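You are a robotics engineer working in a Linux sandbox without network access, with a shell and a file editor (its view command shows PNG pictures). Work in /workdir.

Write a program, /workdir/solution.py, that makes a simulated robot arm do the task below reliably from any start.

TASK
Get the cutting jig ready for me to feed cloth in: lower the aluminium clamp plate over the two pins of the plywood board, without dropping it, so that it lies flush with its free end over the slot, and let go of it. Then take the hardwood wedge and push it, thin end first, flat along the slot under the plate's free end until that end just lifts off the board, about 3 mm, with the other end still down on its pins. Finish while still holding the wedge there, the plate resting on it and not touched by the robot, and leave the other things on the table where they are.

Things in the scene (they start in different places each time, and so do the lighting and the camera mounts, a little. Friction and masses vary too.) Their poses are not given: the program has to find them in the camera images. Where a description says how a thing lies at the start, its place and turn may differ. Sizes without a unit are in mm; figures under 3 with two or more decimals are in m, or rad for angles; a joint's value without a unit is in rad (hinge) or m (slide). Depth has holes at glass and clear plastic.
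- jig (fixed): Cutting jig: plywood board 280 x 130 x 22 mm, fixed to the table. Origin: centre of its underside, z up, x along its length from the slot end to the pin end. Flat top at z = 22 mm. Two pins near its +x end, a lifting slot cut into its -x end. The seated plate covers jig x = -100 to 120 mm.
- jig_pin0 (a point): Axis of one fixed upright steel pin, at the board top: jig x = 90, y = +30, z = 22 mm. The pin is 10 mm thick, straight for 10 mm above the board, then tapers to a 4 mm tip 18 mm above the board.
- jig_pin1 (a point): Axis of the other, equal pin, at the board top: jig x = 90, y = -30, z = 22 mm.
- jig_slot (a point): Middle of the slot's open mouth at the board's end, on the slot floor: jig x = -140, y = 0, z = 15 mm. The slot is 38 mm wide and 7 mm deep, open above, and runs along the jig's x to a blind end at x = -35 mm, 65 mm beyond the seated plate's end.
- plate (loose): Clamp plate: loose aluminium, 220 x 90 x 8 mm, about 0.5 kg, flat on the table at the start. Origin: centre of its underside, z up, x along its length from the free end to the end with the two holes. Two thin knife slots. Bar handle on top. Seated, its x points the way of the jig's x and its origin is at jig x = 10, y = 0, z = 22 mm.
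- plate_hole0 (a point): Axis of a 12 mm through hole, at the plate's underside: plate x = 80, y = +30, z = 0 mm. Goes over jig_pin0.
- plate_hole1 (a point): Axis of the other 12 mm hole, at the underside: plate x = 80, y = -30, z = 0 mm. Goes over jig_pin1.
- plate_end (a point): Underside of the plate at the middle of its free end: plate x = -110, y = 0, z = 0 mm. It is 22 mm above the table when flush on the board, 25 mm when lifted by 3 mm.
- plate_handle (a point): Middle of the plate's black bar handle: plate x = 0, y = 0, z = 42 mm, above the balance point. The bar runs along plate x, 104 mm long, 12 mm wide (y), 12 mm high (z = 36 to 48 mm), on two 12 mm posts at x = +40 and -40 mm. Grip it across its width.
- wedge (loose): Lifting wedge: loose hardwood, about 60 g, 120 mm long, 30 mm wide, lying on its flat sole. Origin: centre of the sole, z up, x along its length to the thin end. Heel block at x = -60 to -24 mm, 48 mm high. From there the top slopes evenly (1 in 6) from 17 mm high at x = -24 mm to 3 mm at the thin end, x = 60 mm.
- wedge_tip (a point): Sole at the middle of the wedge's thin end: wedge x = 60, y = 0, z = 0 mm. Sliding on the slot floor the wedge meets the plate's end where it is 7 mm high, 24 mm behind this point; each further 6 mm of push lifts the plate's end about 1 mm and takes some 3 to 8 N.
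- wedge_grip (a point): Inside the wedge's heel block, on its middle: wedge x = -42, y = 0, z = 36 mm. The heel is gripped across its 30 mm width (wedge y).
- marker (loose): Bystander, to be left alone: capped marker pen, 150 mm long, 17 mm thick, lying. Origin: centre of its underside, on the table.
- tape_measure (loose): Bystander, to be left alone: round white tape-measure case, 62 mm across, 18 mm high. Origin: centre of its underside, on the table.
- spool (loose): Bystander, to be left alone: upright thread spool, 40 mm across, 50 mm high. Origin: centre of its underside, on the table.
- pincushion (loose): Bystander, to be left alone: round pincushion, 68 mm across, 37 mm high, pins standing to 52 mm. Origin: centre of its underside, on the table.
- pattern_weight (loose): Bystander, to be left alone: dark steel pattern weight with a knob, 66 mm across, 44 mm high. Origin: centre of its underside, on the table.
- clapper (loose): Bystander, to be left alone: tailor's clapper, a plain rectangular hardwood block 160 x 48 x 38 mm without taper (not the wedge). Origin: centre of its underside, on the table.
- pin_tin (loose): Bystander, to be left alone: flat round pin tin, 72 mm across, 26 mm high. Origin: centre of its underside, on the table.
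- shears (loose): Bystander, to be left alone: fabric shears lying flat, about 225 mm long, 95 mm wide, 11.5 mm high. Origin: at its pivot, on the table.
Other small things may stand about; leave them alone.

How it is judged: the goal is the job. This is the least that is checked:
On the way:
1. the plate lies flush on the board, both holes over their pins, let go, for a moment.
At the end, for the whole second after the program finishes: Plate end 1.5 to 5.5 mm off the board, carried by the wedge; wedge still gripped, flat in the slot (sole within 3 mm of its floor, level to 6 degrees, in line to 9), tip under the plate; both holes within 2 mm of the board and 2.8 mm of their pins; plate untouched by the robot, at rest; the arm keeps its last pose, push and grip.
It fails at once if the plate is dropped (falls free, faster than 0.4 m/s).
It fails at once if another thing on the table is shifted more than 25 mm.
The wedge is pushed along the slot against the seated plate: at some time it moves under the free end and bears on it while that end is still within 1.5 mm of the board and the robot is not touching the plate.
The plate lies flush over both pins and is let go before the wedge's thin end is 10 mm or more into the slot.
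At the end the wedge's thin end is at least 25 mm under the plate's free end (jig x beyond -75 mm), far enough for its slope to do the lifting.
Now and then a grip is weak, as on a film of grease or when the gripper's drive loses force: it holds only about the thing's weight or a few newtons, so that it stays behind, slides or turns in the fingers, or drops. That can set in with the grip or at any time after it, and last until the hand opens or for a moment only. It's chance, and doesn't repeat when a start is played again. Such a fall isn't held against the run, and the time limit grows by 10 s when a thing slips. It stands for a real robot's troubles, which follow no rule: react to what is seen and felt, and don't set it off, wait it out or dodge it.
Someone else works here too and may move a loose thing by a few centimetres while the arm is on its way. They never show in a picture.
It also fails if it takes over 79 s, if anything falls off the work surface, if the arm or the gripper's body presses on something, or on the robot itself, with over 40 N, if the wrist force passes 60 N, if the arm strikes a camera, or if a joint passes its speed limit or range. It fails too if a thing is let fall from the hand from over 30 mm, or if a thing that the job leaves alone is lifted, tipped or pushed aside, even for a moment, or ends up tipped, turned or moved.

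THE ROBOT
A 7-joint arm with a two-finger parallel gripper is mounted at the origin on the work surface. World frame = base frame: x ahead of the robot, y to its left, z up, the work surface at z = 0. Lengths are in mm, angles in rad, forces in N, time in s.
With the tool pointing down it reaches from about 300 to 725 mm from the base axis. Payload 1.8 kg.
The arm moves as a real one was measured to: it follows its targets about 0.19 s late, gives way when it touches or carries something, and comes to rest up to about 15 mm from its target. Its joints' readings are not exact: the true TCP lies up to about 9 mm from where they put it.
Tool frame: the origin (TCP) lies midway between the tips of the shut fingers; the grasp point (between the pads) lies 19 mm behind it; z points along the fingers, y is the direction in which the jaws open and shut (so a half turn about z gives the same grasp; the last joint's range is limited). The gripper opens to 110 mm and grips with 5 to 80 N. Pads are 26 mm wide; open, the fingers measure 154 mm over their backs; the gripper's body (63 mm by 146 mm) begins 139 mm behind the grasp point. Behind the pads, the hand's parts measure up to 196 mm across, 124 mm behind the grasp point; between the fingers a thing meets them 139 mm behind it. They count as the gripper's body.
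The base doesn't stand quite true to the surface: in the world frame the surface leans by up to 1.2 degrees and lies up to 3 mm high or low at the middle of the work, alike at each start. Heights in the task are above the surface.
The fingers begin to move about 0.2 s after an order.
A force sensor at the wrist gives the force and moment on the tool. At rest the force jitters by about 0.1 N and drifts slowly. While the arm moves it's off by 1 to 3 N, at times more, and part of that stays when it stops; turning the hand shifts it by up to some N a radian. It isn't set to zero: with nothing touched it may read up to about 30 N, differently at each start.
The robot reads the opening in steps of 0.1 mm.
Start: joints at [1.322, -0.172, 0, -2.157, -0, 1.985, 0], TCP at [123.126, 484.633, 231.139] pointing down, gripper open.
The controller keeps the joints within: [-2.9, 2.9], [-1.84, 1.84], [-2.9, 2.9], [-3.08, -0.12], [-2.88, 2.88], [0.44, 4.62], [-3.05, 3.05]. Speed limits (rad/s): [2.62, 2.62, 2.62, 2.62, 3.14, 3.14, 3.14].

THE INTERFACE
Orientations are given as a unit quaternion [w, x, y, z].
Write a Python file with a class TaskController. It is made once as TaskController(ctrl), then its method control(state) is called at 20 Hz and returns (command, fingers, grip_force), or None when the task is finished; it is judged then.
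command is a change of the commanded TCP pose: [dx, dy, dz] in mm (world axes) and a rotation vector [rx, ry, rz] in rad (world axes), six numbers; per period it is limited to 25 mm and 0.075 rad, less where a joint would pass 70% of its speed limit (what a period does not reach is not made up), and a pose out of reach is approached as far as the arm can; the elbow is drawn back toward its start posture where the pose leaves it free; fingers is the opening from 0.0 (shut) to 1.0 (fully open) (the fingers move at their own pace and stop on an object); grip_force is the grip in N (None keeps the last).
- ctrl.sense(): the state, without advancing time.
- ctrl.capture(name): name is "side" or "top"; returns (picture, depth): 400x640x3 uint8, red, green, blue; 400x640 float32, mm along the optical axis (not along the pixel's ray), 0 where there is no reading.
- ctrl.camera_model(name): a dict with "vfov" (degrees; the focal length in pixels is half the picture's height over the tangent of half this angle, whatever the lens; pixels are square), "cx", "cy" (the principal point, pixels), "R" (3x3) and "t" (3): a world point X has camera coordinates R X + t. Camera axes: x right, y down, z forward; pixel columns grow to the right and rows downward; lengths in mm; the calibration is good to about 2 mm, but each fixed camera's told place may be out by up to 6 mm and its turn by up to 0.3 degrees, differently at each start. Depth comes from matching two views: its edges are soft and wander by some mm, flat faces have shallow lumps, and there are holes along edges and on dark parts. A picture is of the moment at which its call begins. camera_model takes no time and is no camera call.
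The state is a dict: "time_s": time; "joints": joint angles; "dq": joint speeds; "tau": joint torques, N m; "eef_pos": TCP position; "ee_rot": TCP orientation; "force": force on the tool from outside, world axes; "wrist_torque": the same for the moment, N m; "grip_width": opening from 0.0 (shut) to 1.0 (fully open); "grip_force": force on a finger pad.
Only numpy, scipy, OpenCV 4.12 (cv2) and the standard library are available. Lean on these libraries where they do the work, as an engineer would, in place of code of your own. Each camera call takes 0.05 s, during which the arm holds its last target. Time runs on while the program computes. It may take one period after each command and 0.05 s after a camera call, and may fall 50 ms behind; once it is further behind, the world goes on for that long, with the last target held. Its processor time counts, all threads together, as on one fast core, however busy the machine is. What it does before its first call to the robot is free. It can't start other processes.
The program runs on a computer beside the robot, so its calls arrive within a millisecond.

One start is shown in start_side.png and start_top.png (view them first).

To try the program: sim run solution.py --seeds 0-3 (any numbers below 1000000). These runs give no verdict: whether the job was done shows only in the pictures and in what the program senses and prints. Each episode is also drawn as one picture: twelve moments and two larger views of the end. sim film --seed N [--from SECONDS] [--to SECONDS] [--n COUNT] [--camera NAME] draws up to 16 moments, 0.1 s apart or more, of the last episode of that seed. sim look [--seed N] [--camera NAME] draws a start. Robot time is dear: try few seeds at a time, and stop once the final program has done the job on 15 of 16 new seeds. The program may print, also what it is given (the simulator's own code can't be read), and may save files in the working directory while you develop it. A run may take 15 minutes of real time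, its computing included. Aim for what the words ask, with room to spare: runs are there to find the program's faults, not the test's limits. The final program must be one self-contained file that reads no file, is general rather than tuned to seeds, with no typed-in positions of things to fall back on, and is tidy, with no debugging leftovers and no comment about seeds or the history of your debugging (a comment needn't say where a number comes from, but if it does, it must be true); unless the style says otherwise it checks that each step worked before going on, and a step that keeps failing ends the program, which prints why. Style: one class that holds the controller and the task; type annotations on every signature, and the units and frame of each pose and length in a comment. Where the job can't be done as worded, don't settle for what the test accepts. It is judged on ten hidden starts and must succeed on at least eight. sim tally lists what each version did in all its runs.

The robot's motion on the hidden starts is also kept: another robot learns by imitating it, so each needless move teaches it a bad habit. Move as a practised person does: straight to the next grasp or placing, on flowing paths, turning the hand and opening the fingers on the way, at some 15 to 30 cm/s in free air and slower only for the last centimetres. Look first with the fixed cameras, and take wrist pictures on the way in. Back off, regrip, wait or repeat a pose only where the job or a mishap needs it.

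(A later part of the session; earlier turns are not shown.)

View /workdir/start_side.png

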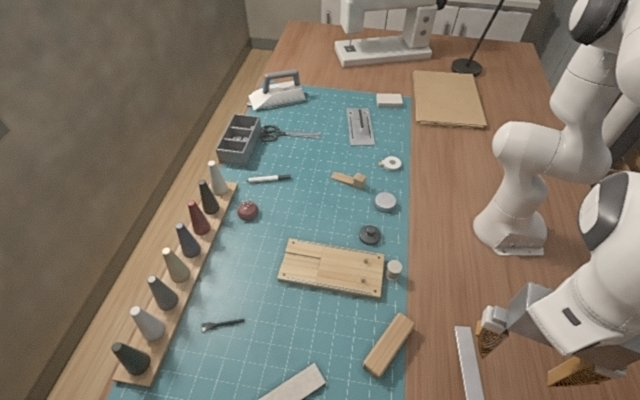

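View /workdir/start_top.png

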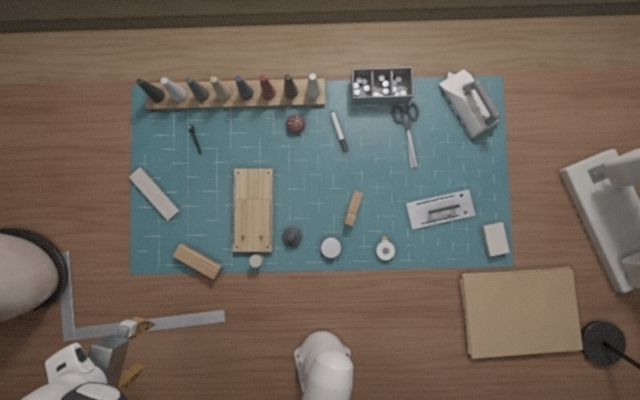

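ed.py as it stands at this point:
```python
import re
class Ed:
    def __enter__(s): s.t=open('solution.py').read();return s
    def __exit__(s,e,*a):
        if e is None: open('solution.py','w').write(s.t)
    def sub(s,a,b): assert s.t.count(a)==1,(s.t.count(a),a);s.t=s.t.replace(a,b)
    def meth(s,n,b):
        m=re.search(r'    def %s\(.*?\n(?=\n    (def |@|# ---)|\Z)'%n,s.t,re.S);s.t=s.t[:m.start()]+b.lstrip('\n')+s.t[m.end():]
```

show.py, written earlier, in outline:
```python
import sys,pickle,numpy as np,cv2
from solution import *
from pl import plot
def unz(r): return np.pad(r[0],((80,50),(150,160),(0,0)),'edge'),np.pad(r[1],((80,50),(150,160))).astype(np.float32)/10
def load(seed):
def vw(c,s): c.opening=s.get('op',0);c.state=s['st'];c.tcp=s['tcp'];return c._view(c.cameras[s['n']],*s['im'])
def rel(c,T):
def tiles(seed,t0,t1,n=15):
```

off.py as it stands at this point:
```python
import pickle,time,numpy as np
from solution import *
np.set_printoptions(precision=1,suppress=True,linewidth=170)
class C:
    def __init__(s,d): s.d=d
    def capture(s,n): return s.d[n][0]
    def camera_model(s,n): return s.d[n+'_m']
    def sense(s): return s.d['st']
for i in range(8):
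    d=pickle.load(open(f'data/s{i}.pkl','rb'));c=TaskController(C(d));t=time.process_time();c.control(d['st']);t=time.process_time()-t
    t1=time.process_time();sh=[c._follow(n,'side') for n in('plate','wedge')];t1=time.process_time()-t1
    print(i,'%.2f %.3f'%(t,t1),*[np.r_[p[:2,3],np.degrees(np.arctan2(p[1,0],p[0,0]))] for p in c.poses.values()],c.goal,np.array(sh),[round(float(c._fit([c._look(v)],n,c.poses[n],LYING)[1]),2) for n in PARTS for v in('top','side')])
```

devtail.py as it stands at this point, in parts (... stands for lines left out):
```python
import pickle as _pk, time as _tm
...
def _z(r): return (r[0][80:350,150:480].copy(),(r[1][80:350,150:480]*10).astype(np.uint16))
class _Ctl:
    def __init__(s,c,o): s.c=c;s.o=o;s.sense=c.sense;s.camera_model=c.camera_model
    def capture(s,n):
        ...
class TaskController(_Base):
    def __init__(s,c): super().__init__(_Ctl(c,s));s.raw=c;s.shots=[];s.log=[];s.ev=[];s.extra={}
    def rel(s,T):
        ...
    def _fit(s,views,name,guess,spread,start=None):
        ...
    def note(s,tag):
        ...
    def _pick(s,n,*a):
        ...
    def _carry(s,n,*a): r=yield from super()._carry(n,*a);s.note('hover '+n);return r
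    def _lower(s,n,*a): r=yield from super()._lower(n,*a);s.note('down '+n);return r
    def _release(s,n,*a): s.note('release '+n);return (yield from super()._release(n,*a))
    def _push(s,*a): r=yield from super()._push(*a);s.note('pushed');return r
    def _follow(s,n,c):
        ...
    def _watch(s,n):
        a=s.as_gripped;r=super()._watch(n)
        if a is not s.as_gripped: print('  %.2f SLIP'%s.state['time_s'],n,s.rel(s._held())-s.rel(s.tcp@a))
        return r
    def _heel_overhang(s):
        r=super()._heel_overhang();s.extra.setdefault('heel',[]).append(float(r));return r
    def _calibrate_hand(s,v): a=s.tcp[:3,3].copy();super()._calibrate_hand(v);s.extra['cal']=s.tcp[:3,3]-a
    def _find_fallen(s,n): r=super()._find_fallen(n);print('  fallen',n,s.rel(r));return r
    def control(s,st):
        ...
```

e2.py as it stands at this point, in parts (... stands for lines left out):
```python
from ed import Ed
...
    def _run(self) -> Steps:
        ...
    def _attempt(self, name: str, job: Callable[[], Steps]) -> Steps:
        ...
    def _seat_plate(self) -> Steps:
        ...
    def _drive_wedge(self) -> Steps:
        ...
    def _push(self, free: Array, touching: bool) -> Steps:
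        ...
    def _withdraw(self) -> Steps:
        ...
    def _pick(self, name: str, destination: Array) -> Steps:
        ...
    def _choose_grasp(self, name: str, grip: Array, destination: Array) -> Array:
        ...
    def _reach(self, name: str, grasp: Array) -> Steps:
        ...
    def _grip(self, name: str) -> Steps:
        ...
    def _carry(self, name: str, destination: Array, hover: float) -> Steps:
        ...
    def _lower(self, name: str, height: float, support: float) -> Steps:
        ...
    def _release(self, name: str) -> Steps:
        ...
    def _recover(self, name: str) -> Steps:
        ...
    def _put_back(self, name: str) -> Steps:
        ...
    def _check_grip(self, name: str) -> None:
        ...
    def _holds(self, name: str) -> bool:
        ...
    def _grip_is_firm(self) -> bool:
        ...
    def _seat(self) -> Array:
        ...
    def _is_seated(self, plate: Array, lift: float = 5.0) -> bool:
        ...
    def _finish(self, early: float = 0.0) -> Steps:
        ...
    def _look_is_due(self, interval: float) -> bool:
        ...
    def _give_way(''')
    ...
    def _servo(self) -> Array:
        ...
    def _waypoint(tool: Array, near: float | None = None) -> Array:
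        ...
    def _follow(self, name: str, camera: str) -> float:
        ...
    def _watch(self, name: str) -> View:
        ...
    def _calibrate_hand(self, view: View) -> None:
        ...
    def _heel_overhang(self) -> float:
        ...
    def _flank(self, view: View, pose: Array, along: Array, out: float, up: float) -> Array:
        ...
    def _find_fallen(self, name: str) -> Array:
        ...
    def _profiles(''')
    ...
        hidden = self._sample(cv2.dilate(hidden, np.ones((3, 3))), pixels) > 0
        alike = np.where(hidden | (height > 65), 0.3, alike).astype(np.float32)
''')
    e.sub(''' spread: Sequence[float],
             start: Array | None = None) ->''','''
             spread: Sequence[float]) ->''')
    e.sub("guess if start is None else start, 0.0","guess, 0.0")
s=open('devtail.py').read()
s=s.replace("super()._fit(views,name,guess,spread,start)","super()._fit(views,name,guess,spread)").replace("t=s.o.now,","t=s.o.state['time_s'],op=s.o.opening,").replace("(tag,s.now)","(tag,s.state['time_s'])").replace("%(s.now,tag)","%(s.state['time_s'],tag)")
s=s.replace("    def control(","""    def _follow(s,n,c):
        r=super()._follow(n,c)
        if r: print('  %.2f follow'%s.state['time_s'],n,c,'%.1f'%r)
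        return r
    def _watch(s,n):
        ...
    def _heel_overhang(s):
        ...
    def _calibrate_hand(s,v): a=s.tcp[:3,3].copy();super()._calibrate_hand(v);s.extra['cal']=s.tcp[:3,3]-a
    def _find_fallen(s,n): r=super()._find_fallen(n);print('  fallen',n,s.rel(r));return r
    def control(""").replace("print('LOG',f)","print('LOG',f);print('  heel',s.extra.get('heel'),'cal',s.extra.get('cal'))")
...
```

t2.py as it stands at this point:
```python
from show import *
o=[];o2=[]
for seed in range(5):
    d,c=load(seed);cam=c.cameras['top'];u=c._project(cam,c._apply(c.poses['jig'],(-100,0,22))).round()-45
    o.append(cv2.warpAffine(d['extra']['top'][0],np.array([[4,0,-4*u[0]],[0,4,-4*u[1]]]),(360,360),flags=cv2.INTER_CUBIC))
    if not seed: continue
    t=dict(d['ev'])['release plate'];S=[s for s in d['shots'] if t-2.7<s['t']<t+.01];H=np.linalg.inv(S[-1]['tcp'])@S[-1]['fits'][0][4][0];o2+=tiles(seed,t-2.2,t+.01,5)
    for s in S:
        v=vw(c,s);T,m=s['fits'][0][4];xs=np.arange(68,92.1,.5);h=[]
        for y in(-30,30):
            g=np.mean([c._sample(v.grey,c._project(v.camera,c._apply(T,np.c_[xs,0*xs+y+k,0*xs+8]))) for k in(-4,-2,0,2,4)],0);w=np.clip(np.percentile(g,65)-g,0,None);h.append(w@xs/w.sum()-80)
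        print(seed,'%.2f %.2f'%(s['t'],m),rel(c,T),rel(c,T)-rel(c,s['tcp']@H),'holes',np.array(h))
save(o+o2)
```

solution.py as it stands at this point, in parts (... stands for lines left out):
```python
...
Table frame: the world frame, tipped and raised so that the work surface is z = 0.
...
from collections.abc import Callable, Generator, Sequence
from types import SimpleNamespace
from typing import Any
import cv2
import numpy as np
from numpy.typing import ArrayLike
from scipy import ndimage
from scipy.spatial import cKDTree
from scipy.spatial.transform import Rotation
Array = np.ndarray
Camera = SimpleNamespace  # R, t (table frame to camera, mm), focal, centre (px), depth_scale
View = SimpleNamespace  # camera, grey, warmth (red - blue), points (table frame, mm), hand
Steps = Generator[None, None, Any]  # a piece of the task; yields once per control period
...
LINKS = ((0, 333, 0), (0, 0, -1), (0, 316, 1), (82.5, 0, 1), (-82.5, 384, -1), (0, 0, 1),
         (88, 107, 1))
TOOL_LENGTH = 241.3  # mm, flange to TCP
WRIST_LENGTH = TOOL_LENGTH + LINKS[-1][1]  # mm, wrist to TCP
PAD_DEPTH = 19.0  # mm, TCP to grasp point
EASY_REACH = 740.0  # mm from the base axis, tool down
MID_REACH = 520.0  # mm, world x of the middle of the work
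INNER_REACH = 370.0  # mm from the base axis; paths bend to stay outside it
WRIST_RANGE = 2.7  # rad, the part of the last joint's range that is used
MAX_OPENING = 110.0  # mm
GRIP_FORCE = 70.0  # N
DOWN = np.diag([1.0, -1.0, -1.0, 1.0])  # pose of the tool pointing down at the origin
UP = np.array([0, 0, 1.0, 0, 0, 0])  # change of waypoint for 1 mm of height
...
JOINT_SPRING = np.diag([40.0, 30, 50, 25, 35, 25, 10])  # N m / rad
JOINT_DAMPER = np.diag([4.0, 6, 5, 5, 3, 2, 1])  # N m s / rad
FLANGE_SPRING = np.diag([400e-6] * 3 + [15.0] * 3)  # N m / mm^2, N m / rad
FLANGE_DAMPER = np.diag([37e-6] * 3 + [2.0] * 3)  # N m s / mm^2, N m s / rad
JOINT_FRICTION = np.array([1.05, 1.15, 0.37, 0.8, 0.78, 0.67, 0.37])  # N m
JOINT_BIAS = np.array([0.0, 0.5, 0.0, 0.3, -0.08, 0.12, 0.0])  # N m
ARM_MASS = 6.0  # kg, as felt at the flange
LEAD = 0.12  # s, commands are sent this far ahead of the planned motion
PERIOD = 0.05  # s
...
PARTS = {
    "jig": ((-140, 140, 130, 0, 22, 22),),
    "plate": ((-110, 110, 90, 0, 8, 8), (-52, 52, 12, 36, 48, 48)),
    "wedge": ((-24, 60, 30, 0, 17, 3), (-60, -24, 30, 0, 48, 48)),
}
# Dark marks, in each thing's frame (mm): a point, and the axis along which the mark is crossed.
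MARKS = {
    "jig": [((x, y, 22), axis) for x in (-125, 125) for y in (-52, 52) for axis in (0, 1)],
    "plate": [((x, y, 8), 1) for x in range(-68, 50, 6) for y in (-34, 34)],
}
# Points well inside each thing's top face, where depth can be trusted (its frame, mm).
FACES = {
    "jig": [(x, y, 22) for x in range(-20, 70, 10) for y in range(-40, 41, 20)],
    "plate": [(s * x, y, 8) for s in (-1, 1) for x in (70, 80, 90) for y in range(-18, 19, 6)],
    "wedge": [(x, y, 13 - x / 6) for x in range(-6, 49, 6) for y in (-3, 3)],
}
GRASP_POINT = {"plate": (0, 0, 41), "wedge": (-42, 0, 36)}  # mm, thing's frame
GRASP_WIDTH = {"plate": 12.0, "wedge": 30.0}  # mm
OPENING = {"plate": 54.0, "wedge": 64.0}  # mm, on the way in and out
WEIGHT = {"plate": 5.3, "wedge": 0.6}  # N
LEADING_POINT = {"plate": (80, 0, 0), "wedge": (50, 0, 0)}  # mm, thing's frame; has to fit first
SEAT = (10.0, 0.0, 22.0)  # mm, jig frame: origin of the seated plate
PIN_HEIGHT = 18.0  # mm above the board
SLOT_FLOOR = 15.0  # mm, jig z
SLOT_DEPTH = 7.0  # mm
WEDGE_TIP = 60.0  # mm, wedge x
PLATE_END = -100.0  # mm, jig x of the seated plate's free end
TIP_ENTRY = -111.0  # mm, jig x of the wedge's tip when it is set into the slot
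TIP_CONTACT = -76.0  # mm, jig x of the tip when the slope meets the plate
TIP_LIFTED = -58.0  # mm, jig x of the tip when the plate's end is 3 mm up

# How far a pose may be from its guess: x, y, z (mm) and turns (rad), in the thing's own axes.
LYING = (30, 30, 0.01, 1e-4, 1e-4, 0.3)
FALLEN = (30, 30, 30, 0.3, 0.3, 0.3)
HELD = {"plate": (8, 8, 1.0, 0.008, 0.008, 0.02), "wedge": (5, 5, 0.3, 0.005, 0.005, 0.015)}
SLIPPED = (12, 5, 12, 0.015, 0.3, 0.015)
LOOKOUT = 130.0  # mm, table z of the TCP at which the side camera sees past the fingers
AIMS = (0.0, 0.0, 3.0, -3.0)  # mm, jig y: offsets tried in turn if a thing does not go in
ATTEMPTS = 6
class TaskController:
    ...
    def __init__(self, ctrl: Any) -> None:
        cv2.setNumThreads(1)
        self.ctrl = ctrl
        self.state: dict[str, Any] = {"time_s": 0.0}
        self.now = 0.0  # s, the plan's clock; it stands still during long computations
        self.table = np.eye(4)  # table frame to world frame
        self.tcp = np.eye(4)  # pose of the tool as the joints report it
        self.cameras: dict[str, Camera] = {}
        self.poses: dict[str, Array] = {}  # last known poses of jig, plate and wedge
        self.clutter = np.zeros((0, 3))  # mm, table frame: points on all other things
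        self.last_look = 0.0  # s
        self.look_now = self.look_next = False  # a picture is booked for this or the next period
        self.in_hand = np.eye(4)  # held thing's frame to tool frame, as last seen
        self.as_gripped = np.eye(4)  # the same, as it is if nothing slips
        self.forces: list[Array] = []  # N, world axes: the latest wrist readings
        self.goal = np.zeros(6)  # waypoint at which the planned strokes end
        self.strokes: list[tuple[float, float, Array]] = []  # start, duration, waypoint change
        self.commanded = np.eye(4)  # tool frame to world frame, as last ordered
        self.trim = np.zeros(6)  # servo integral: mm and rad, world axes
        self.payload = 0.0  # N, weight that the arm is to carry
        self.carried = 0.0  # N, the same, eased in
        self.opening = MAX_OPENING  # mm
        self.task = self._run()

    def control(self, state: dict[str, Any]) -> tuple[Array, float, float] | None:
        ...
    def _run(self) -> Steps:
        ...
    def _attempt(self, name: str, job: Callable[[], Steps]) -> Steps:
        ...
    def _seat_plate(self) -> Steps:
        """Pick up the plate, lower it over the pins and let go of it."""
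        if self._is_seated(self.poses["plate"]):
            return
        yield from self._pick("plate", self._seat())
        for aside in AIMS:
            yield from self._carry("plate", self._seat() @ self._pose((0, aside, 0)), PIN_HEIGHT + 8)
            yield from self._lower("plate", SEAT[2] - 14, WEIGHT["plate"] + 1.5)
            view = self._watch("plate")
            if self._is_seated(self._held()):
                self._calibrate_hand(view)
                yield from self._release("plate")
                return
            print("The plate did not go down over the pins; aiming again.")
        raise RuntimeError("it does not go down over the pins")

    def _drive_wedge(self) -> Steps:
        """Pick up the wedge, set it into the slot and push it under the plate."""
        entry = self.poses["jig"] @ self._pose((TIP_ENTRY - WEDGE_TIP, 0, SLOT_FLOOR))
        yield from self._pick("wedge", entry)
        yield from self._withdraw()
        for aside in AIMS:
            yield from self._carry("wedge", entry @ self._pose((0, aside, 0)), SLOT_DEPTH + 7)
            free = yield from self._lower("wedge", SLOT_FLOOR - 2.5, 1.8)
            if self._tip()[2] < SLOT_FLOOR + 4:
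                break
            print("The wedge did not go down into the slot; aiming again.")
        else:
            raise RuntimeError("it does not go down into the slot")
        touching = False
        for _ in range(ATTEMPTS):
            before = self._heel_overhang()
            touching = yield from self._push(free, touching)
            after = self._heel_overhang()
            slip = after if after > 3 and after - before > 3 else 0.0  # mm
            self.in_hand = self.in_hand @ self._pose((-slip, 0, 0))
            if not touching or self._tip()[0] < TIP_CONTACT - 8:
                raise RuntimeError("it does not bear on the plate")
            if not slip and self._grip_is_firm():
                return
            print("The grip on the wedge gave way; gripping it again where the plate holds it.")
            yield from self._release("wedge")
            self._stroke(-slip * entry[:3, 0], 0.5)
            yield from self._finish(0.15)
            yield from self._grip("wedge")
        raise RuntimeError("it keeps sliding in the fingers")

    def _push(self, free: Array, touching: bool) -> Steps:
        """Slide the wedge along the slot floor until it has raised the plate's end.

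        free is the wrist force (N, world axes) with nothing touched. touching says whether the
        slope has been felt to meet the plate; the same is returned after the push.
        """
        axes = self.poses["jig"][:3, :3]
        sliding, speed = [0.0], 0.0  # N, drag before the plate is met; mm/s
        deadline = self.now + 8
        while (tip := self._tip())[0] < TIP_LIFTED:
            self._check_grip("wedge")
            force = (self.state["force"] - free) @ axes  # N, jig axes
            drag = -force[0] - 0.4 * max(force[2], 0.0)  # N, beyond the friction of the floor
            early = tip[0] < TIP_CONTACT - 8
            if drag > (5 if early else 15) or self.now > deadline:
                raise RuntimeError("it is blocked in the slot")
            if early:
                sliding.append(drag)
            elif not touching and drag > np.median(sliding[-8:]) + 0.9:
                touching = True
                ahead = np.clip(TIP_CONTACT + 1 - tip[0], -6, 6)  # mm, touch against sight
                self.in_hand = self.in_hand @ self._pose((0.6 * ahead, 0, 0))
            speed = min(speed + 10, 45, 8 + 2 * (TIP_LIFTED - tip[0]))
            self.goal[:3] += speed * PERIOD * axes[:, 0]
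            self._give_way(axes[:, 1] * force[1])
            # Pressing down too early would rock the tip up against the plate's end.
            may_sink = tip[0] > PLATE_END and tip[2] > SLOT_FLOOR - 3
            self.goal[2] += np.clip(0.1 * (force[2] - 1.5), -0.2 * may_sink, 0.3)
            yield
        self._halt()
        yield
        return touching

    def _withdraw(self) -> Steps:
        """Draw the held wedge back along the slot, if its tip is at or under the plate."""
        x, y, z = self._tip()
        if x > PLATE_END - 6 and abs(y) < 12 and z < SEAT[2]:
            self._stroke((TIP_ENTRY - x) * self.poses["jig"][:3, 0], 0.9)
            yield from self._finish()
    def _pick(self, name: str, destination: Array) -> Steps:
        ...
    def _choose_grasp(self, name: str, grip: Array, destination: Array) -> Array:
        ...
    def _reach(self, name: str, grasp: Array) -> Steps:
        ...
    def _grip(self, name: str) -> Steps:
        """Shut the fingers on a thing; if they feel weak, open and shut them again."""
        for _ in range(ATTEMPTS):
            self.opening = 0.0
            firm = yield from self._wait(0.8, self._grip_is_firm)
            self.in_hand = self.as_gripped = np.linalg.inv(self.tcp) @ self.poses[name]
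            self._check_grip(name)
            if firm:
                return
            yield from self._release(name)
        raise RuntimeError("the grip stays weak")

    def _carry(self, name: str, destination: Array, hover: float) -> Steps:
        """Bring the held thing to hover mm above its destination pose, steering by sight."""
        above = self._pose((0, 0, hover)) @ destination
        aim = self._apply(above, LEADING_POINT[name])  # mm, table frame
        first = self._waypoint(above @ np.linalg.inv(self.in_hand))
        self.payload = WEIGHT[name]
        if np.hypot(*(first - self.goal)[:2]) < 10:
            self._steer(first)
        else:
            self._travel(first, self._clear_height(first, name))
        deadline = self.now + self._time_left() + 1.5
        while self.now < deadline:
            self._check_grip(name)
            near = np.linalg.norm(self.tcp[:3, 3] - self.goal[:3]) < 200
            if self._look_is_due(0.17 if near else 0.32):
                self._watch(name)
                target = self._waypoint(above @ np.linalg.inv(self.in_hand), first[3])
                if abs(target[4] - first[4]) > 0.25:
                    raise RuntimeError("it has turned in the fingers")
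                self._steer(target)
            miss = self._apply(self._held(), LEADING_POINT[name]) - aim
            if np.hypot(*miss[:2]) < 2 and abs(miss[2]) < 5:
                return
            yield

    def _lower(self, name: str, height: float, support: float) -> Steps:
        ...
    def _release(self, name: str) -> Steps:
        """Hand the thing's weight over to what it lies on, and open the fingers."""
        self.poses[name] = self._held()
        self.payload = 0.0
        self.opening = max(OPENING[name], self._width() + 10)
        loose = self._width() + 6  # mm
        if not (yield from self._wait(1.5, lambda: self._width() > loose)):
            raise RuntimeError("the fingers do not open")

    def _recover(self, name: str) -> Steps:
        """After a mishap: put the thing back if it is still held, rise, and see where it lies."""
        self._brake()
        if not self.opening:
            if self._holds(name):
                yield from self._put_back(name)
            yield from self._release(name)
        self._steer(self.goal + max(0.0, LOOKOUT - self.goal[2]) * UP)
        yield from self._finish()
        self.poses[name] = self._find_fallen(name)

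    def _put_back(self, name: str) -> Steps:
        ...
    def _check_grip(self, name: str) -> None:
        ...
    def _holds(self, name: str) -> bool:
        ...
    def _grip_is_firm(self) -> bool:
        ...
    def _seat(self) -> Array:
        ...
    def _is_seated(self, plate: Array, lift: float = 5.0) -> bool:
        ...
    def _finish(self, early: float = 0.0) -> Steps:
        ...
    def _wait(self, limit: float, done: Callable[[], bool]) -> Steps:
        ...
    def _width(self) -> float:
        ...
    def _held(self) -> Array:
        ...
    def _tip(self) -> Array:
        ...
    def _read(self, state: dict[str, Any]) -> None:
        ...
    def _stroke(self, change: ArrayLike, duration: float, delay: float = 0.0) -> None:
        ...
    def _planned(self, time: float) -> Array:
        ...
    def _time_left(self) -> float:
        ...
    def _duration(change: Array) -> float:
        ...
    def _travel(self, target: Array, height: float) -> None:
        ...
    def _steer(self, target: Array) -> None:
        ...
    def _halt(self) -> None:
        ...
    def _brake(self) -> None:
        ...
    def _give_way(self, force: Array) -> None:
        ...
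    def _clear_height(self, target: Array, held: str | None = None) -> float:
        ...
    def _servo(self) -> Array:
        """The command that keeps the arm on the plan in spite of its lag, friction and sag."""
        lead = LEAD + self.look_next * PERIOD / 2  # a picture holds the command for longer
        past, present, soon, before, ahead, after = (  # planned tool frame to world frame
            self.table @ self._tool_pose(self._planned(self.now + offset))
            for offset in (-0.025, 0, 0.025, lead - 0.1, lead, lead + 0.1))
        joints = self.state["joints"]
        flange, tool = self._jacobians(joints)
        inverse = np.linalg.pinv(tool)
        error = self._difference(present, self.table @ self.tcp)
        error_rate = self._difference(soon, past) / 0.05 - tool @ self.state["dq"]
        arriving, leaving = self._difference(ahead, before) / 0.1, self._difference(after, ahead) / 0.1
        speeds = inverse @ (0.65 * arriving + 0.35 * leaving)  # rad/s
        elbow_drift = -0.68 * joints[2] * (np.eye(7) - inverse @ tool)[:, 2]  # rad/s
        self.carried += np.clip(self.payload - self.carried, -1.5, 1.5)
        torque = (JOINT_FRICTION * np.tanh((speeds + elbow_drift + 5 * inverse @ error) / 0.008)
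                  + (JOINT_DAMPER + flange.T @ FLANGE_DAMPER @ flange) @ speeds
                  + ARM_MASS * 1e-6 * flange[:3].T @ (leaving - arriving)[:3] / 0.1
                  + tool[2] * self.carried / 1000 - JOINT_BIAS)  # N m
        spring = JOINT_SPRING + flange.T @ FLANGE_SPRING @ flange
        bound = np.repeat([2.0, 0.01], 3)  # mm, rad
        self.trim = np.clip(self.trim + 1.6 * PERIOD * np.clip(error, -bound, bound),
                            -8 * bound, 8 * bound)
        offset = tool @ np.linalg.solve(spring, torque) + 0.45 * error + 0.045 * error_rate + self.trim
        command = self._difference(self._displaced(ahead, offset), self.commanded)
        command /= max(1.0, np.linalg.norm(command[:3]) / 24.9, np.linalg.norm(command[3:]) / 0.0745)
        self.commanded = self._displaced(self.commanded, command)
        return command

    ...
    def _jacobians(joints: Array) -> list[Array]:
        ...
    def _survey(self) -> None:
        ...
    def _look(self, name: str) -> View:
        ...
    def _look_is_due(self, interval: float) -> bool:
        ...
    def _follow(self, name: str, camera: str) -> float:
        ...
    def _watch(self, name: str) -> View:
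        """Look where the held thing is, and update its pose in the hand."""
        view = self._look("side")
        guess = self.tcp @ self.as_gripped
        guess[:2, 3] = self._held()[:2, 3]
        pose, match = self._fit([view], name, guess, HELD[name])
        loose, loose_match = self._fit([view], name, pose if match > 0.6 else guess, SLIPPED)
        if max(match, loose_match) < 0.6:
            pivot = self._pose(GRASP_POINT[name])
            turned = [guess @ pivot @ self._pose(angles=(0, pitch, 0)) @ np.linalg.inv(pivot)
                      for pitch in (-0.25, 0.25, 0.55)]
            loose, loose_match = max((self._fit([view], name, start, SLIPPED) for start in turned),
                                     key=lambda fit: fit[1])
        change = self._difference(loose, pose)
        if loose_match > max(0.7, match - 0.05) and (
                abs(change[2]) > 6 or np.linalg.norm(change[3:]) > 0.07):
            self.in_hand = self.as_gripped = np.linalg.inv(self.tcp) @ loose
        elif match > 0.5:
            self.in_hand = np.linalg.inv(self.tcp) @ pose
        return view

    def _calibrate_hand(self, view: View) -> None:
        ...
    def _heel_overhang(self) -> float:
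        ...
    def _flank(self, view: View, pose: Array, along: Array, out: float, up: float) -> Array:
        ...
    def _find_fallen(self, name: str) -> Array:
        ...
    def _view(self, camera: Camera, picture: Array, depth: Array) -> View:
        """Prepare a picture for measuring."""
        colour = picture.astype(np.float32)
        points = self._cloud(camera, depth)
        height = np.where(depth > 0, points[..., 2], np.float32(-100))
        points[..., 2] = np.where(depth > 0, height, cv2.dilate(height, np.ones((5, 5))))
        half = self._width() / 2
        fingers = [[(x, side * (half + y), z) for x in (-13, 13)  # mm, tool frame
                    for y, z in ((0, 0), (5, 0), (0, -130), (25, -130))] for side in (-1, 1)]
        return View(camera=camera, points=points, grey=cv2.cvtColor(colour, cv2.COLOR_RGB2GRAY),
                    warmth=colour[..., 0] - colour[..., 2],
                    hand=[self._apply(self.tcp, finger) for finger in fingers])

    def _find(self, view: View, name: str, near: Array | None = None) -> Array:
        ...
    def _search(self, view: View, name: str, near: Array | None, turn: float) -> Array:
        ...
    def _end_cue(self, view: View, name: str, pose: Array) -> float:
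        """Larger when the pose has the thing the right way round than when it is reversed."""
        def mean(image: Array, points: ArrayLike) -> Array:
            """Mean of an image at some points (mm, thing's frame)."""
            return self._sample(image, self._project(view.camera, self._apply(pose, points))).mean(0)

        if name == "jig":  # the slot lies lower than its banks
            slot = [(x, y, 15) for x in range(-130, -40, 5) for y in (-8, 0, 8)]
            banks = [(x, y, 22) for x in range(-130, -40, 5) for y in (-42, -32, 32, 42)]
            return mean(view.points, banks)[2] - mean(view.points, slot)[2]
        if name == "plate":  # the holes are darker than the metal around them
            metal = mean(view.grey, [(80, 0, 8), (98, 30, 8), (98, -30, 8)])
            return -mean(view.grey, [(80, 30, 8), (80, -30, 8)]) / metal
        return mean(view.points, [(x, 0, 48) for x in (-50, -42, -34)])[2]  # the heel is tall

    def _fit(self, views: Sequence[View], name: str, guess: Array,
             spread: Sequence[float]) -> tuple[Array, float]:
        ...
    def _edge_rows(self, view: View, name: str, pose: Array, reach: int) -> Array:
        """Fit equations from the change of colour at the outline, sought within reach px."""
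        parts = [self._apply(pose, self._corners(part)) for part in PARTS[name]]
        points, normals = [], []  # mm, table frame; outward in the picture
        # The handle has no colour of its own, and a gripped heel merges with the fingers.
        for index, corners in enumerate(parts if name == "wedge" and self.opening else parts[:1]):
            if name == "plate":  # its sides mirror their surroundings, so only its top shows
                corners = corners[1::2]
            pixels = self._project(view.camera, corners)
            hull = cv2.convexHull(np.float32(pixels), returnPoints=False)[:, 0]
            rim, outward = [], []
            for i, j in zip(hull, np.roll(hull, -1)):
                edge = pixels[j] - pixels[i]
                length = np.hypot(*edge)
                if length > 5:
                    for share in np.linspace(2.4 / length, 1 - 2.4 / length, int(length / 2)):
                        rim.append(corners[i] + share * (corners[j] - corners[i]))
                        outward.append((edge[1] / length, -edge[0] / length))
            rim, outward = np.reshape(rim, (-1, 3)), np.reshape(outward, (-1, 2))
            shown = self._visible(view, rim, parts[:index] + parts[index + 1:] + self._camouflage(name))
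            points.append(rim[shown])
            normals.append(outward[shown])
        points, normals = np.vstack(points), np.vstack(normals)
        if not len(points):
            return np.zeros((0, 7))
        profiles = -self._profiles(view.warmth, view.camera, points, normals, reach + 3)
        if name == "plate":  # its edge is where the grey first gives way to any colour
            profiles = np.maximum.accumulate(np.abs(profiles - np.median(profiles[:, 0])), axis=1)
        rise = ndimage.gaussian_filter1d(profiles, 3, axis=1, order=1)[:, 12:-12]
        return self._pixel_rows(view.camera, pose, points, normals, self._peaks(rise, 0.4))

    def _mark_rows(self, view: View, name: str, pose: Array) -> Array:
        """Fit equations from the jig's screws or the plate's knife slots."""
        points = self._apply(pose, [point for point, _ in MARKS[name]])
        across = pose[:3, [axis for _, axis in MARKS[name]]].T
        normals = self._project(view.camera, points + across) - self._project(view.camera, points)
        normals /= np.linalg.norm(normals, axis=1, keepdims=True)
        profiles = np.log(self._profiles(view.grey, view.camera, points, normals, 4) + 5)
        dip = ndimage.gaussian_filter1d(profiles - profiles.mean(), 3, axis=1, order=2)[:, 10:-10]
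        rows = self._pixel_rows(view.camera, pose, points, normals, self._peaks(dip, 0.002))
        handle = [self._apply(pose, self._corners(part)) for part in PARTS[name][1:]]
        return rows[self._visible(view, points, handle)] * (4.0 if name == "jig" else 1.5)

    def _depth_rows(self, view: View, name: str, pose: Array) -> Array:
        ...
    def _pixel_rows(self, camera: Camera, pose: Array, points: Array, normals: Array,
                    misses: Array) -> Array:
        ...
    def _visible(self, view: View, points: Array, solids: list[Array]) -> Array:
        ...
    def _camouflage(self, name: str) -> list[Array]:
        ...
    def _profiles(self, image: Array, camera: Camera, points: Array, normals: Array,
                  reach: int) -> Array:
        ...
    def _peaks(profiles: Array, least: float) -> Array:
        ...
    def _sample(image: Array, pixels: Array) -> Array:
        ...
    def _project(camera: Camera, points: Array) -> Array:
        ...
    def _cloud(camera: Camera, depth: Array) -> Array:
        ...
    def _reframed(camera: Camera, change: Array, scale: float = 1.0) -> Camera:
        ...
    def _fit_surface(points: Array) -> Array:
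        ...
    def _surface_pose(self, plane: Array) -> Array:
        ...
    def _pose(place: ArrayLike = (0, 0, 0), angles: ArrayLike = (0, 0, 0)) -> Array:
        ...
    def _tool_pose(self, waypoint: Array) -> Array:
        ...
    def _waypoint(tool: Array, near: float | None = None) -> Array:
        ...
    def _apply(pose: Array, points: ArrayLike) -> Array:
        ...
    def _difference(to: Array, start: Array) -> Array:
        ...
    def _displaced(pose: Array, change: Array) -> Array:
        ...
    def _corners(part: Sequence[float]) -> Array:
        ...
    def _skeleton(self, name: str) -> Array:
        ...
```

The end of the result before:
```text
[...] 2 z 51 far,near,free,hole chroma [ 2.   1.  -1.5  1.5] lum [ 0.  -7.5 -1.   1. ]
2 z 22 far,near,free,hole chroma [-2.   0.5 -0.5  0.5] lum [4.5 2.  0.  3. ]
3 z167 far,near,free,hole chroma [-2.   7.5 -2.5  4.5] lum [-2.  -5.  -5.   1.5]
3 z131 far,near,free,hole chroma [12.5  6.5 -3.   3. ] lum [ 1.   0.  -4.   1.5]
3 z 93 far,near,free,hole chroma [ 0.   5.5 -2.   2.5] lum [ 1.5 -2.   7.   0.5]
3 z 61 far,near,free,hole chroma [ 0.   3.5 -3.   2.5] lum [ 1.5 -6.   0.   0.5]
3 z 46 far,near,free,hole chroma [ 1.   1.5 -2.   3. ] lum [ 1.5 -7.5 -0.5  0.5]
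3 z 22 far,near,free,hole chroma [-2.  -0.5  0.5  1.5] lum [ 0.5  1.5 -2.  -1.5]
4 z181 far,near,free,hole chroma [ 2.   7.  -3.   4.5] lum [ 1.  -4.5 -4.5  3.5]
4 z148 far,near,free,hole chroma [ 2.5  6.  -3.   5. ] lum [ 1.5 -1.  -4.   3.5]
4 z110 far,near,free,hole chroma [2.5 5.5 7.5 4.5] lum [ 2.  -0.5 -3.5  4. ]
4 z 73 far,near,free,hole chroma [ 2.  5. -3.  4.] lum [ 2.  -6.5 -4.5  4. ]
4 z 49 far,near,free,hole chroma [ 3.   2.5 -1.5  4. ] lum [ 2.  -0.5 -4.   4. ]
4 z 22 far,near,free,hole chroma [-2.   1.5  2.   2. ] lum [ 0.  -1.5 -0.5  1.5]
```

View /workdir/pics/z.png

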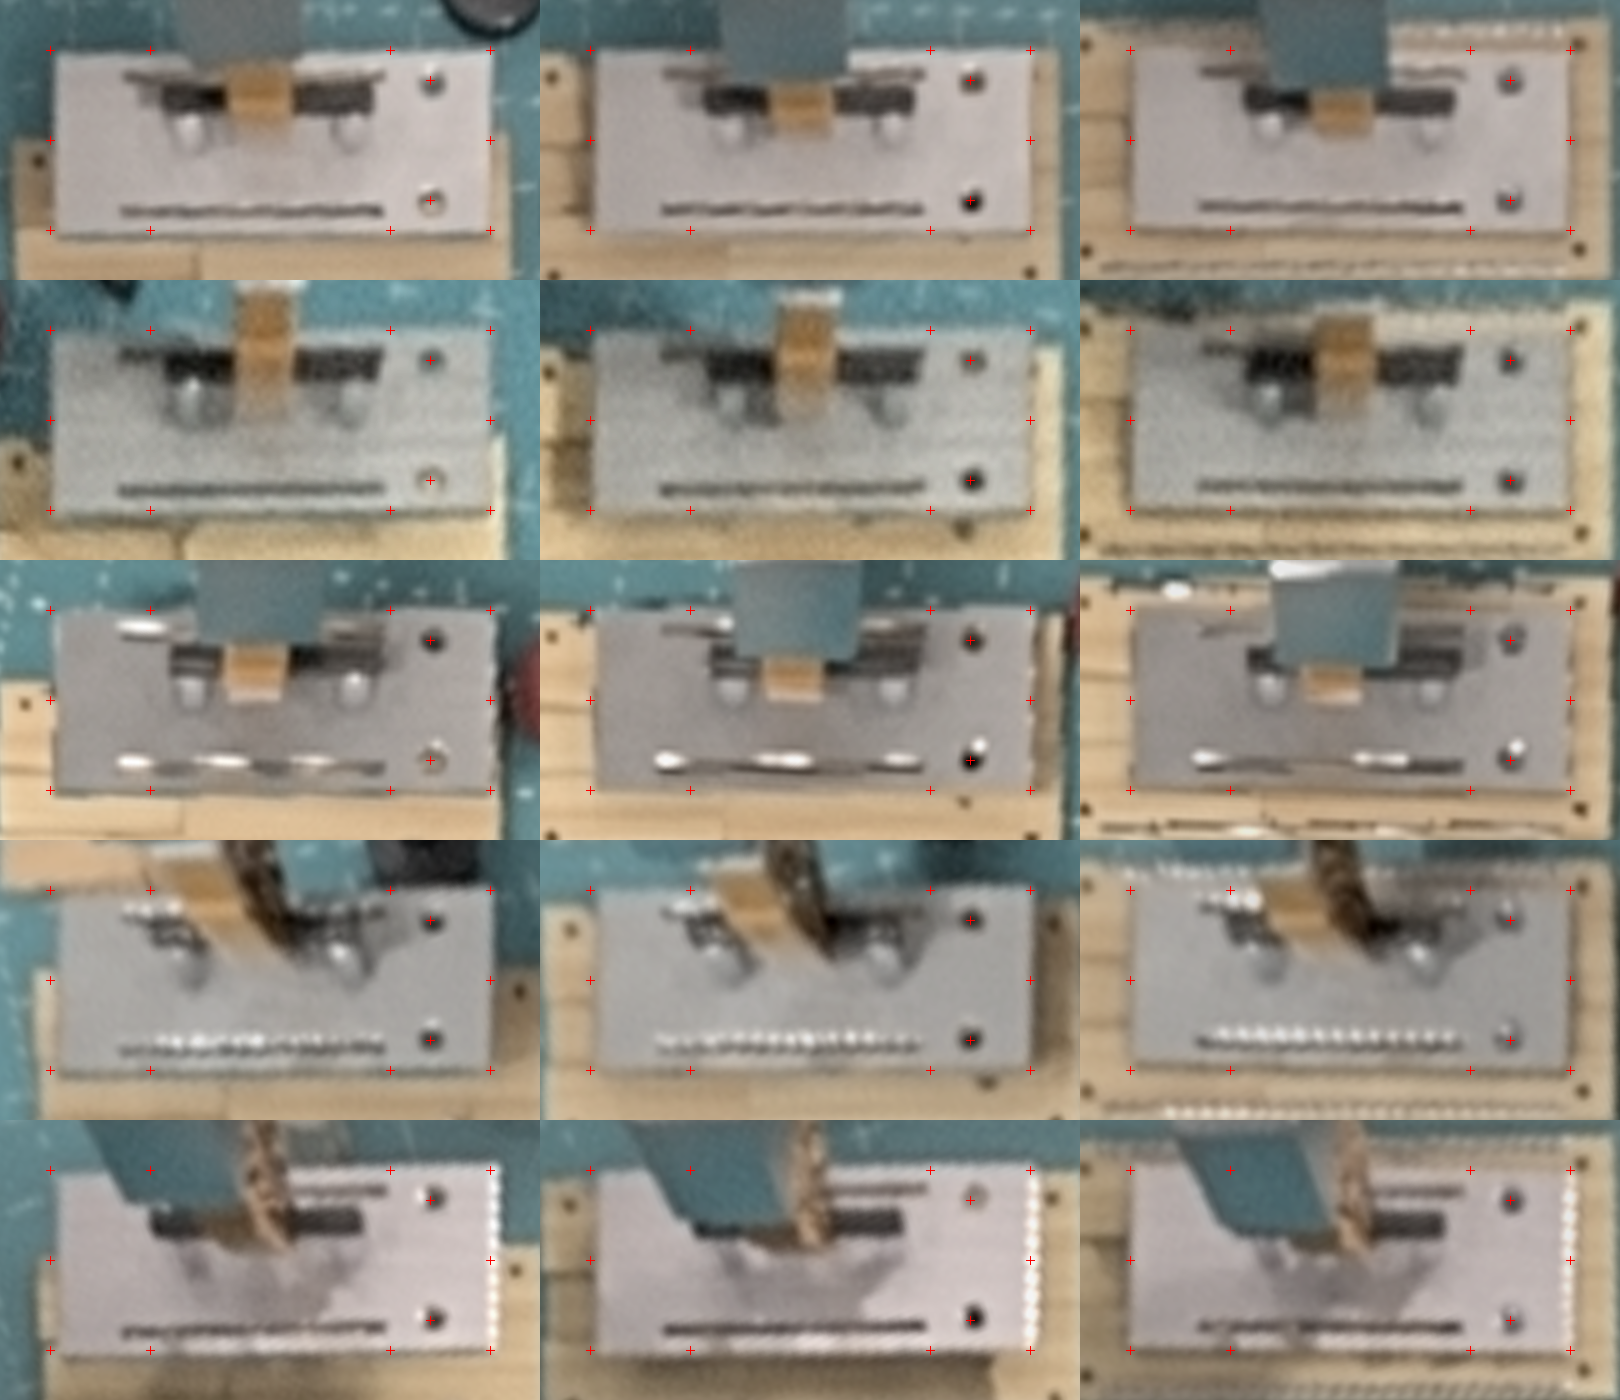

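```bash
cd /workdir; cat > e3.py <<'E'
from ed import Ed
with Ed() as e:
    e.sub('''            if name == "plate":  # its sides mirror their surroundings, so only its top shows
                corners = corners[1::2]
''','''            if name == "plate":
                corners = corners[1::2]  # the top face
''')
    e.sub('''        return self._pixel_rows(view.camera, pose, points, normals, self._peaks(rise, 0.4))
''','''        rows = self._pixel_rows(view.camera, pose, points, normals, self._peaks(rise, 0.4))
        if name == "plate":  # its sides mirror their surroundings, which blurs an edge that shows one
            side = np.maximum(-PARTS[name][0][4] * rows[:, :3] @ pose[:3, 2], 0)  # px
            rows[:, 6] -= side / 2
            rows /= 1 + 1.5 * side[:, None] ** 2
        return rows
''')
    e.sub('''    "plate": [((x, y, 8), 1) for x in range(-68, 50, 6) for y in (-34, 34)],
''','''    "plate": ([((x, y, 8), 1) for x in range(-68, 50, 9) for y in (-34, 34)]
              + [((80, y, 8), axis) for y in (-30, 30) for axis in (0, 1)]),
''')
    e.sub("the plate's knife slots.","the plate's knife slots and holes.");e.sub('"jig" else 1.5)','"jig" else 2.0)')
    e.sub('''        points = self._cloud(camera, depth)
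        height = np.where(depth > 0, points[..., 2], np.float32(-100))
        points[..., 2] = np.where(depth > 0, height, cv2.dilate(height, np.ones((5, 5))))
''','''        nearest = cv2.erode(np.where(depth > 0, depth, depth.max()), np.ones((5, 5)))
        points = self._cloud(camera, np.where(depth > 0, depth, nearest))
''')
    e.sub('''        change = self._difference(loose, pose)
        if loose_match > max(0.7, match - 0.05) and (
                abs(change[2]) > 6 or np.linalg.norm(change[3:]) > 0.07):
            self.in_hand = self.as_gripped = np.linalg.inv(self.tcp) @ loose
        elif match > 0.5:
''','''        change = self._difference(loose, pose)
        slip = np.array([change[2], change[3:] @ pose[:3, 1]]) / VISIBLE_SLIP[name]
        slip *= np.abs(slip).max() > 1 and loose_match > max(0.7, match - 0.05)
        confirmed, self.slip = slip @ self.slip > 0, slip
        if confirmed:
            self.in_hand = self.as_gripped = np.linalg.inv(self.tcp) @ loose
        elif match > 0.5 and not slip.any():
''')
    e.sub('''update its pose in the hand."""''','''update its pose in the hand.

        A slip is believed once two pictures in a row show it.
        """''')
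    e.sub("\n\nLOOKOUT",'\nVISIBLE_SLIP = {"plate": (7, 0.07), "wedge": (9, 0.16)}  # mm of height and rad of pitch\n\nLOOKOUT')
    e.sub("        self.forces: list","        self.slip = np.zeros(2)  # slip in the last picture, in multiples of VISIBLE_SLIP\n        self.forces: list")
    e.sub("            self._check_grip(name)\n            if firm:","            self.slip = np.zeros(2)\n            self._check_grip(name)\n            if firm:")
    e.sub("abs(miss[2]) < 5:","abs(miss[2]) < 5 and not self.slip.any():")
    e.sub('''            view = self._watch("plate")
''','''            view = self._watch("plate")
            if self.slip.any():
                view = self._watch("plate")
''')
    e.sub("self.payload = 0.0  # N, weight that the arm is to carry","self.load = np.zeros(3)  # N, world axes: force that the arm is to put on what it holds")
    e.sub("self.carried = 0.0  # N, the same, eased in","self.eased_load = np.zeros(3)  # the same, changing gradually")
    e.sub("self.payload = WEIGHT[name]","self.load = WEIGHT[name] * UP[:3]");e.sub("self.payload = 0.0","self.load = np.zeros(3)")
    e.sub("self.carried += np.clip(self.payload - self.carried","self.eased_load += np.clip(self.load - self.eased_load");e.sub("tool[2] * self.carried","tool[:3].T @ self.eased_load")
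    e.sub("5 * inverse @ error","4 * inverse @ error")
    e.sub("        self._brake()\n","        self._brake()\n        self.load[:2] = 0.0\n")
    e.meth('_push','''
    def _push(self, free: Array, touching: bool) -> Steps:
        """Slide the wedge along the slot floor until it has raised the plate's end.

        free is the wrist force (N, world axes) with nothing touched. touching says whether the
        slope has been felt to meet the plate; the same is returned after the push.
        """
        axes = self.poses["jig"][:3, :3]
        distance = TIP_LIFTED - self._tip(self._tool_pose(self.goal))[0]  # mm
        self._stroke(distance * axes[:, 0], 0.5 + abs(distance) / 40)
        sliding = [0.0]  # N, drag before the plate is met
        while (tip := self._tip(self.tcp))[0] < TIP_LIFTED - 1 or self._time_left() > 0:
            self._check_grip("wedge")
            force = (np.mean(self.forces[-2:], axis=0) - free) @ axes  # N, jig axes
            drag = -force[0] - 0.4 * max(force[2], 0.0)  # N, beyond the friction of the floor
            early = tip[0] < TIP_CONTACT - 11
            if drag > (5 if early else 15) or self._time_left() < -2.5:
                raise RuntimeError("it is blocked in the slot")
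            if early:
                sliding.append(drag)
            elif not touching and drag > np.median(sliding[-8:]) + 1.0:
                # Touch tells better than sight how far the slope is under the plate.
                touching = True
                ahead = np.clip(TIP_CONTACT + TOUCH_LAG - tip[0], -10, 10)  # mm
                self.in_hand = self.in_hand @ self._pose((ahead, 0, 0))
                self._stroke(-ahead * axes[:, 0], max(0.4, self._time_left() - 0.1), -LEAD)
            self.load[:2] = touching * np.clip(-0.7 * force[0], 0, 6) * axes[:2, 0]
            self._give_way(axes[:, 1] * force[1])
            # Pressing down too early would rock the tip up against the plate's end.
            may_sink = tip[0] > PLATE_END and tip[2] > SLOT_FLOOR - 3
            self.goal[2] += np.clip(0.1 * (force[2] - 1.5), -0.2 * may_sink, 0.3)
            yield
        return touching
''')
    e.sub("TIP_LIFTED = ","TOUCH_LAG = 3.0  # mm of push between that meeting and feeling it\nTIP_LIFTED = ")
    e.meth('_tip','''
    def _tip(self, tool: Array) -> Array:
        """The held wedge's tip for a pose of the tool: mm, jig frame."""
        return self._apply(np.linalg.inv(self.poses["jig"]) @ tool @ self.in_hand, (WEDGE_TIP, 0, 0))
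''')
    e.t=e.t.replace("self._tip()","self._tip(self.tcp)")
    e.sub('''            before = self._heel_overhang()
''','''            heel = self._heel_profile()
''')
    e.sub('''            after = self._heel_overhang()
            slip = after if after > 3 and after - before > 3 else 0.0  # mm
''','''            slip = self._heel_slip(heel, self._heel_profile())  # mm
''')
    e.meth('_heel_overhang','''
    def _heel_profile(self) -> Array:
        """Warmth at each mm from within the held wedge's heel back to 30 mm behind it."""
        return self._flank(self._look("side"), self._held(), np.arange(-50.0, -91, -1), 15, 10)

    @staticmethod
    def _heel_slip(before: Array, after: Array) -> float:
        """How far (mm) the heel has come out behind the fingers between two profiles, if it has."""
        wood, ground = after.max(), min(before.min(), after.min())
        gained = np.sum(after - before) / max(wood - ground, 10.0)  # mm
        ends = [np.cumprod(profile > (wood + ground) / 2).sum() for profile in (before, after)]
        slip = min(gained + 2, ends[1] - max(ends[0], 10))
        return float(min(slip, 15)) if slip > 6 else 0.0
''')
s=open('devtail.py').read()
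s=s.replace("""_heel_overhang(s):
        r=super()._heel_overhang();s.extra.setdefault('heel',[]).append(float(r))""","""_heel_slip(s,a,b):
        r=super()._heel_slip(a,b);s.extra.setdefault('heel',[]).append((r,round(float((b-a).sum()/(b.max()-min(a.min(),b.min()))),1)))""")
open('devtail.py','w').write(s)
E
python3 e3.py; cat > t4.py <<'E'
from show import *
import time
for seed in sys.argv[1:]:
    d,c=load(seed);ev=dict(d['ev'])
    for n,e in(('plate','release plate'),('wedge','hover wedge')):
        S=[s for s in d['shots'] if ev['picked '+n]<s['t']<ev[e]+.01];l=[l for l in d['log'] if l['time_s']>ev['picked '+n]-.001][0];c.as_gripped=c.in_hand=H=np.linalg.inv(l['tcp'])@l['held'];c.slip=np.zeros(2);o=[]
        for s in S:
            c._look=lambda _:vw(c,s);t=time.process_time();c._watch(n);o.append(np.r_[(rel(c,c._held()@c._pose(LEADING_POINT[n]))-rel(c,c.tcp@H@c._pose(LEADING_POINT[n])))[:4],abs(c.slip).max()])
        print(seed,n,time.process_time()-t);print(np.array(o).T)
E
python3 t4.py 1 2 3 4; python3 off.py | cut -c1-100
```

```text
1 plate 0.013848434999999881
[[ 6.2  5.1  3.2  4.5  4.8  6.9  7.9  8.7  9.9  9.8 10.2 10.6 10.9  9.4 10.1 10. ]
 [-5.3 -6.3 -7.2 -6.4 -8.8 -6.9 -6.8 -6.  -5.5 -5.2 -4.6 -5.1 -4.9 -4.  -4.4 -4.4]
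 [ 0.  -0.7 -0.5 -0.4  0.4 -0.1  0.5  0.7  0.8  0.8  0.4  1.   0.7 -0.3  0.1  0. ]
 [ 0.  -0.   0.1 -0.1  0.4  0.7  0.9  0.8  1.   1.2  1.1  0.9  0.7  0.8  0.5  0.5]
 [ 0.   0.   0.   0.   0.   0.   0.   0.   0.   0.   0.   0.   0.   0.   0.   0. ]]
1 wedge 0.009449253999999963
[[ 0.   0.   0.  -0.6  0.8  0.9  0.7  0.4  0.5  0.5]
 [ 0.   0.   0.   0.4  1.1  0.6  0.8 -0.3 -0.3  0.1]
 [ 0.   0.   0.   0.  -0.  -0.  -0.  -0.  -0.  -0. ]
 [ 0.   0.   0.  -0.  -0.   0.   0.1  0.   0.  -0. ]
 [ 0.   0.   0.   0.   0.   0.   0.   0.   0.   0. ]]
2 plate 0.013460425000000109
[[ 4.1  3.7  3.6  3.4  5.   6.   8.1  8.6  9.1  9.5  8.9  8.6  8.3  8.8  7.6]
 [-2.3 -5.6 -6.3 -6.7 -4.1 -3.8 -3.7 -3.1 -3.3 -1.7 -2.2 -2.  -2.  -2.  -2.4]
 [-0.3  0.1 -0.8 -0.7 -0.1  0.   0.7  0.8  0.6  0.3  0.7  0.7  0.2 -0.2 -0.8]
 [ 0.1  0.1  0.1 -0.1  0.6  0.7  1.3  1.1  0.9  1.2  1.3  0.8  0.7  0.5  0.2]
 [ 0.   0.   0.   0.   0.   0.   0.   0.   0.   0.   0.   0.   0.   0.   0. ]]
2 wedge 0.00882867399999987
[[ 0.8  0.8  0.9  0.8  0.5  0.1 -0.4 -0.4 -0.6 -0.3 -0.   0.1 -0.5]
 [ 0.2 -0.9 -0.1  1.   2.   2.6  2.4  2.6  1.6  0.  -0.8 -0.6 -0.9]
 [ 0.   0.  -0.   0.  -0.  -0.  -0.  -0.  -0.  -0.  -0.  -0.  -0. ]
 [-0.  -0.  -0.  -0.1 -0.1 -0.  -0.   0.1  0.1 -0.   0.1  0.1  0. ]
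 [ 0.   0.   0.   0.   0.   0.   0.   0.   0.   0.   0.   0.   0. ]]
3 plate 0.013301435000000028
[[ 3.5  3.9  3.4  3.8  4.2  3.1  3.1  3.3  3.8  3.9  3.7  3.5  3.4  1.5]
 [ 0.3 -0.5 -1.9 -1.2 -3.5 -3.  -4.4 -4.7 -4.  -3.4 -2.7 -1.8 -1.8 -3. ]
 [ 0.2 -0.4 -0.2 -0.2 -0.4 -0.4 -0.9 -0.7 -0.7 -0.6 -0.3 -0.8 -0.7 -1.1]
 [-0.5 -0.3 -0.1 -0.1  0.5  0.6  0.3  0.5  0.5  0.6  0.2  0.2  0.1 -0.7]
 [ 0.   0.   0.   1.2  0.   0.   0.   0.   0.   0.   0.   0.   0.   0. ]]
3 wedge 0.00885164400000038
[[-0.4 -0.8 -0.7 -0.4 -0.2  0.1  1.2  2.1  4.   6.   7.1  7.3  7.2  7.   7.9  8.7  9.6 11. ]
 [ 2.   1.4  0.3 -1.  -2.2 -3.1 -3.9 -4.8 -5.4 -5.3 -3.1 -1.3 -0.2  0.5  0.2  0.4  0.6  0.2]
 [ 0.   0.  -0.  -0.  -0.  -0.  -0.  -0.  -0.  -0.  -0.   0.   0.   0.   0.  -0.   0.  -0. ]
 [-0.  -0.   0.  -0.   0.  -0.  -0.   0.1 -0.1  0.   0.  -0.  -0.   0.   0.   0.1  0.1  0.1]
 [ 0.   0.   0.   0.   0.   0.   0.   0.   0.   0.   0.   0.   0.   0.   0.   0.   0.   0. ]]
4 plate 0.013718785000000011
[[ 4.   5.   4.2  3.7  3.8  3.3  5.2  6.5  6.4  6.8  6.5  7.4  6.6  6.1  3.8]
 [-1.  -3.5 -6.5 -6.3 -3.8 -2.5 -0.8  0.1  1.2  2.2  3.2  3.   3.1  3.   0.9]
 [-0.6 -0.5 -0.   0.2 -0.6 -0.1  0.6  0.5  0.7  0.3  0.3  0.   0.3  0.4 -0.9]
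 [ 0.   0.3 -0.3 -0.4  1.1  1.4  1.5  1.5  1.5  1.7  1.5  1.2  1.1  0.9 -0.6]
 [ 0.   0.   0.   0.   0.   0.   0.   0.   0.   0.   0.   0.   0.   0.   0. ]]
4 wedge 0.008536193999999941
[[-2.9 -3.  -2.8 -3.1 -4.2 -4.8 -6.  -6.  -5.7 -6.2 -7.2 -8.5 -9.7 -9.9]
 [ 3.3  2.4  2.   2.2  3.   3.2  3.9  2.9  1.5  1.4  1.8  1.9  2.4  2. ]
 [ 0.   0.  -0.  -0.   0.   0.   0.  -0.   0.   0.   0.1  0.1  0.1  0. ]
 [ 0.  -0.1  0.  -0.  -0.1  0.   0.1  0.2  0.   0.1  0.1  0.2  0.   0.1]
 [ 0.   0.   0.   0.   0.   0.   0.   0.   0.   0.   0.   0.   0.   0. ]]
0 0.55 0.054 [ 487.2  254.4 -177.8] [ 469.4 -325.5 -140.6] [ 512.  -108.9  110.6] [ 469.4 -325.5   9
1 0.43 0.056 [ 585.2  134.3 -164.6] [ 466.5 -435.9 -142.5] [ 606.  -183.4  -82.8] [ 466.5 -435.9   9
2 0.43 0.056 [ 500.1  300.  -169. ] [ 439.8 -256.9 -150.2] [629.5 -49.3  43.8] [ 439.8 -256.9   92. 
3 0.44 0.057 [505.  141.7 167.7] [ 476.3 -274.9   80.3] [581.4 -16.9 -14.3] [ 476.3 -274.9   92.    
4 0.44 0.056 [495.8 239.6 165.4] [ 438.5 -307.4 -153.7] [ 538.1 -101.9   21.6] [ 438.5 -307.4   92. 
5 0.43 0.054 [542.9 209.8 172.6] [ 436.5 -337.6   12.9] [566.3 -46.4 102.9] [ 436.5 -337.6   92.    
6 0.43 0.056 [486.8 300.3 163.7] [ 400.2 -336.     2.8] [ 649.9 -137.   105.9] [ 400.2 -336.    92. 
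7 0.43 0.056 [530.7 237.5 164. ] [ 441.  -373.4   26.5] [634.  -62.4  -8.7] [ 441.  -373.4   92.
```

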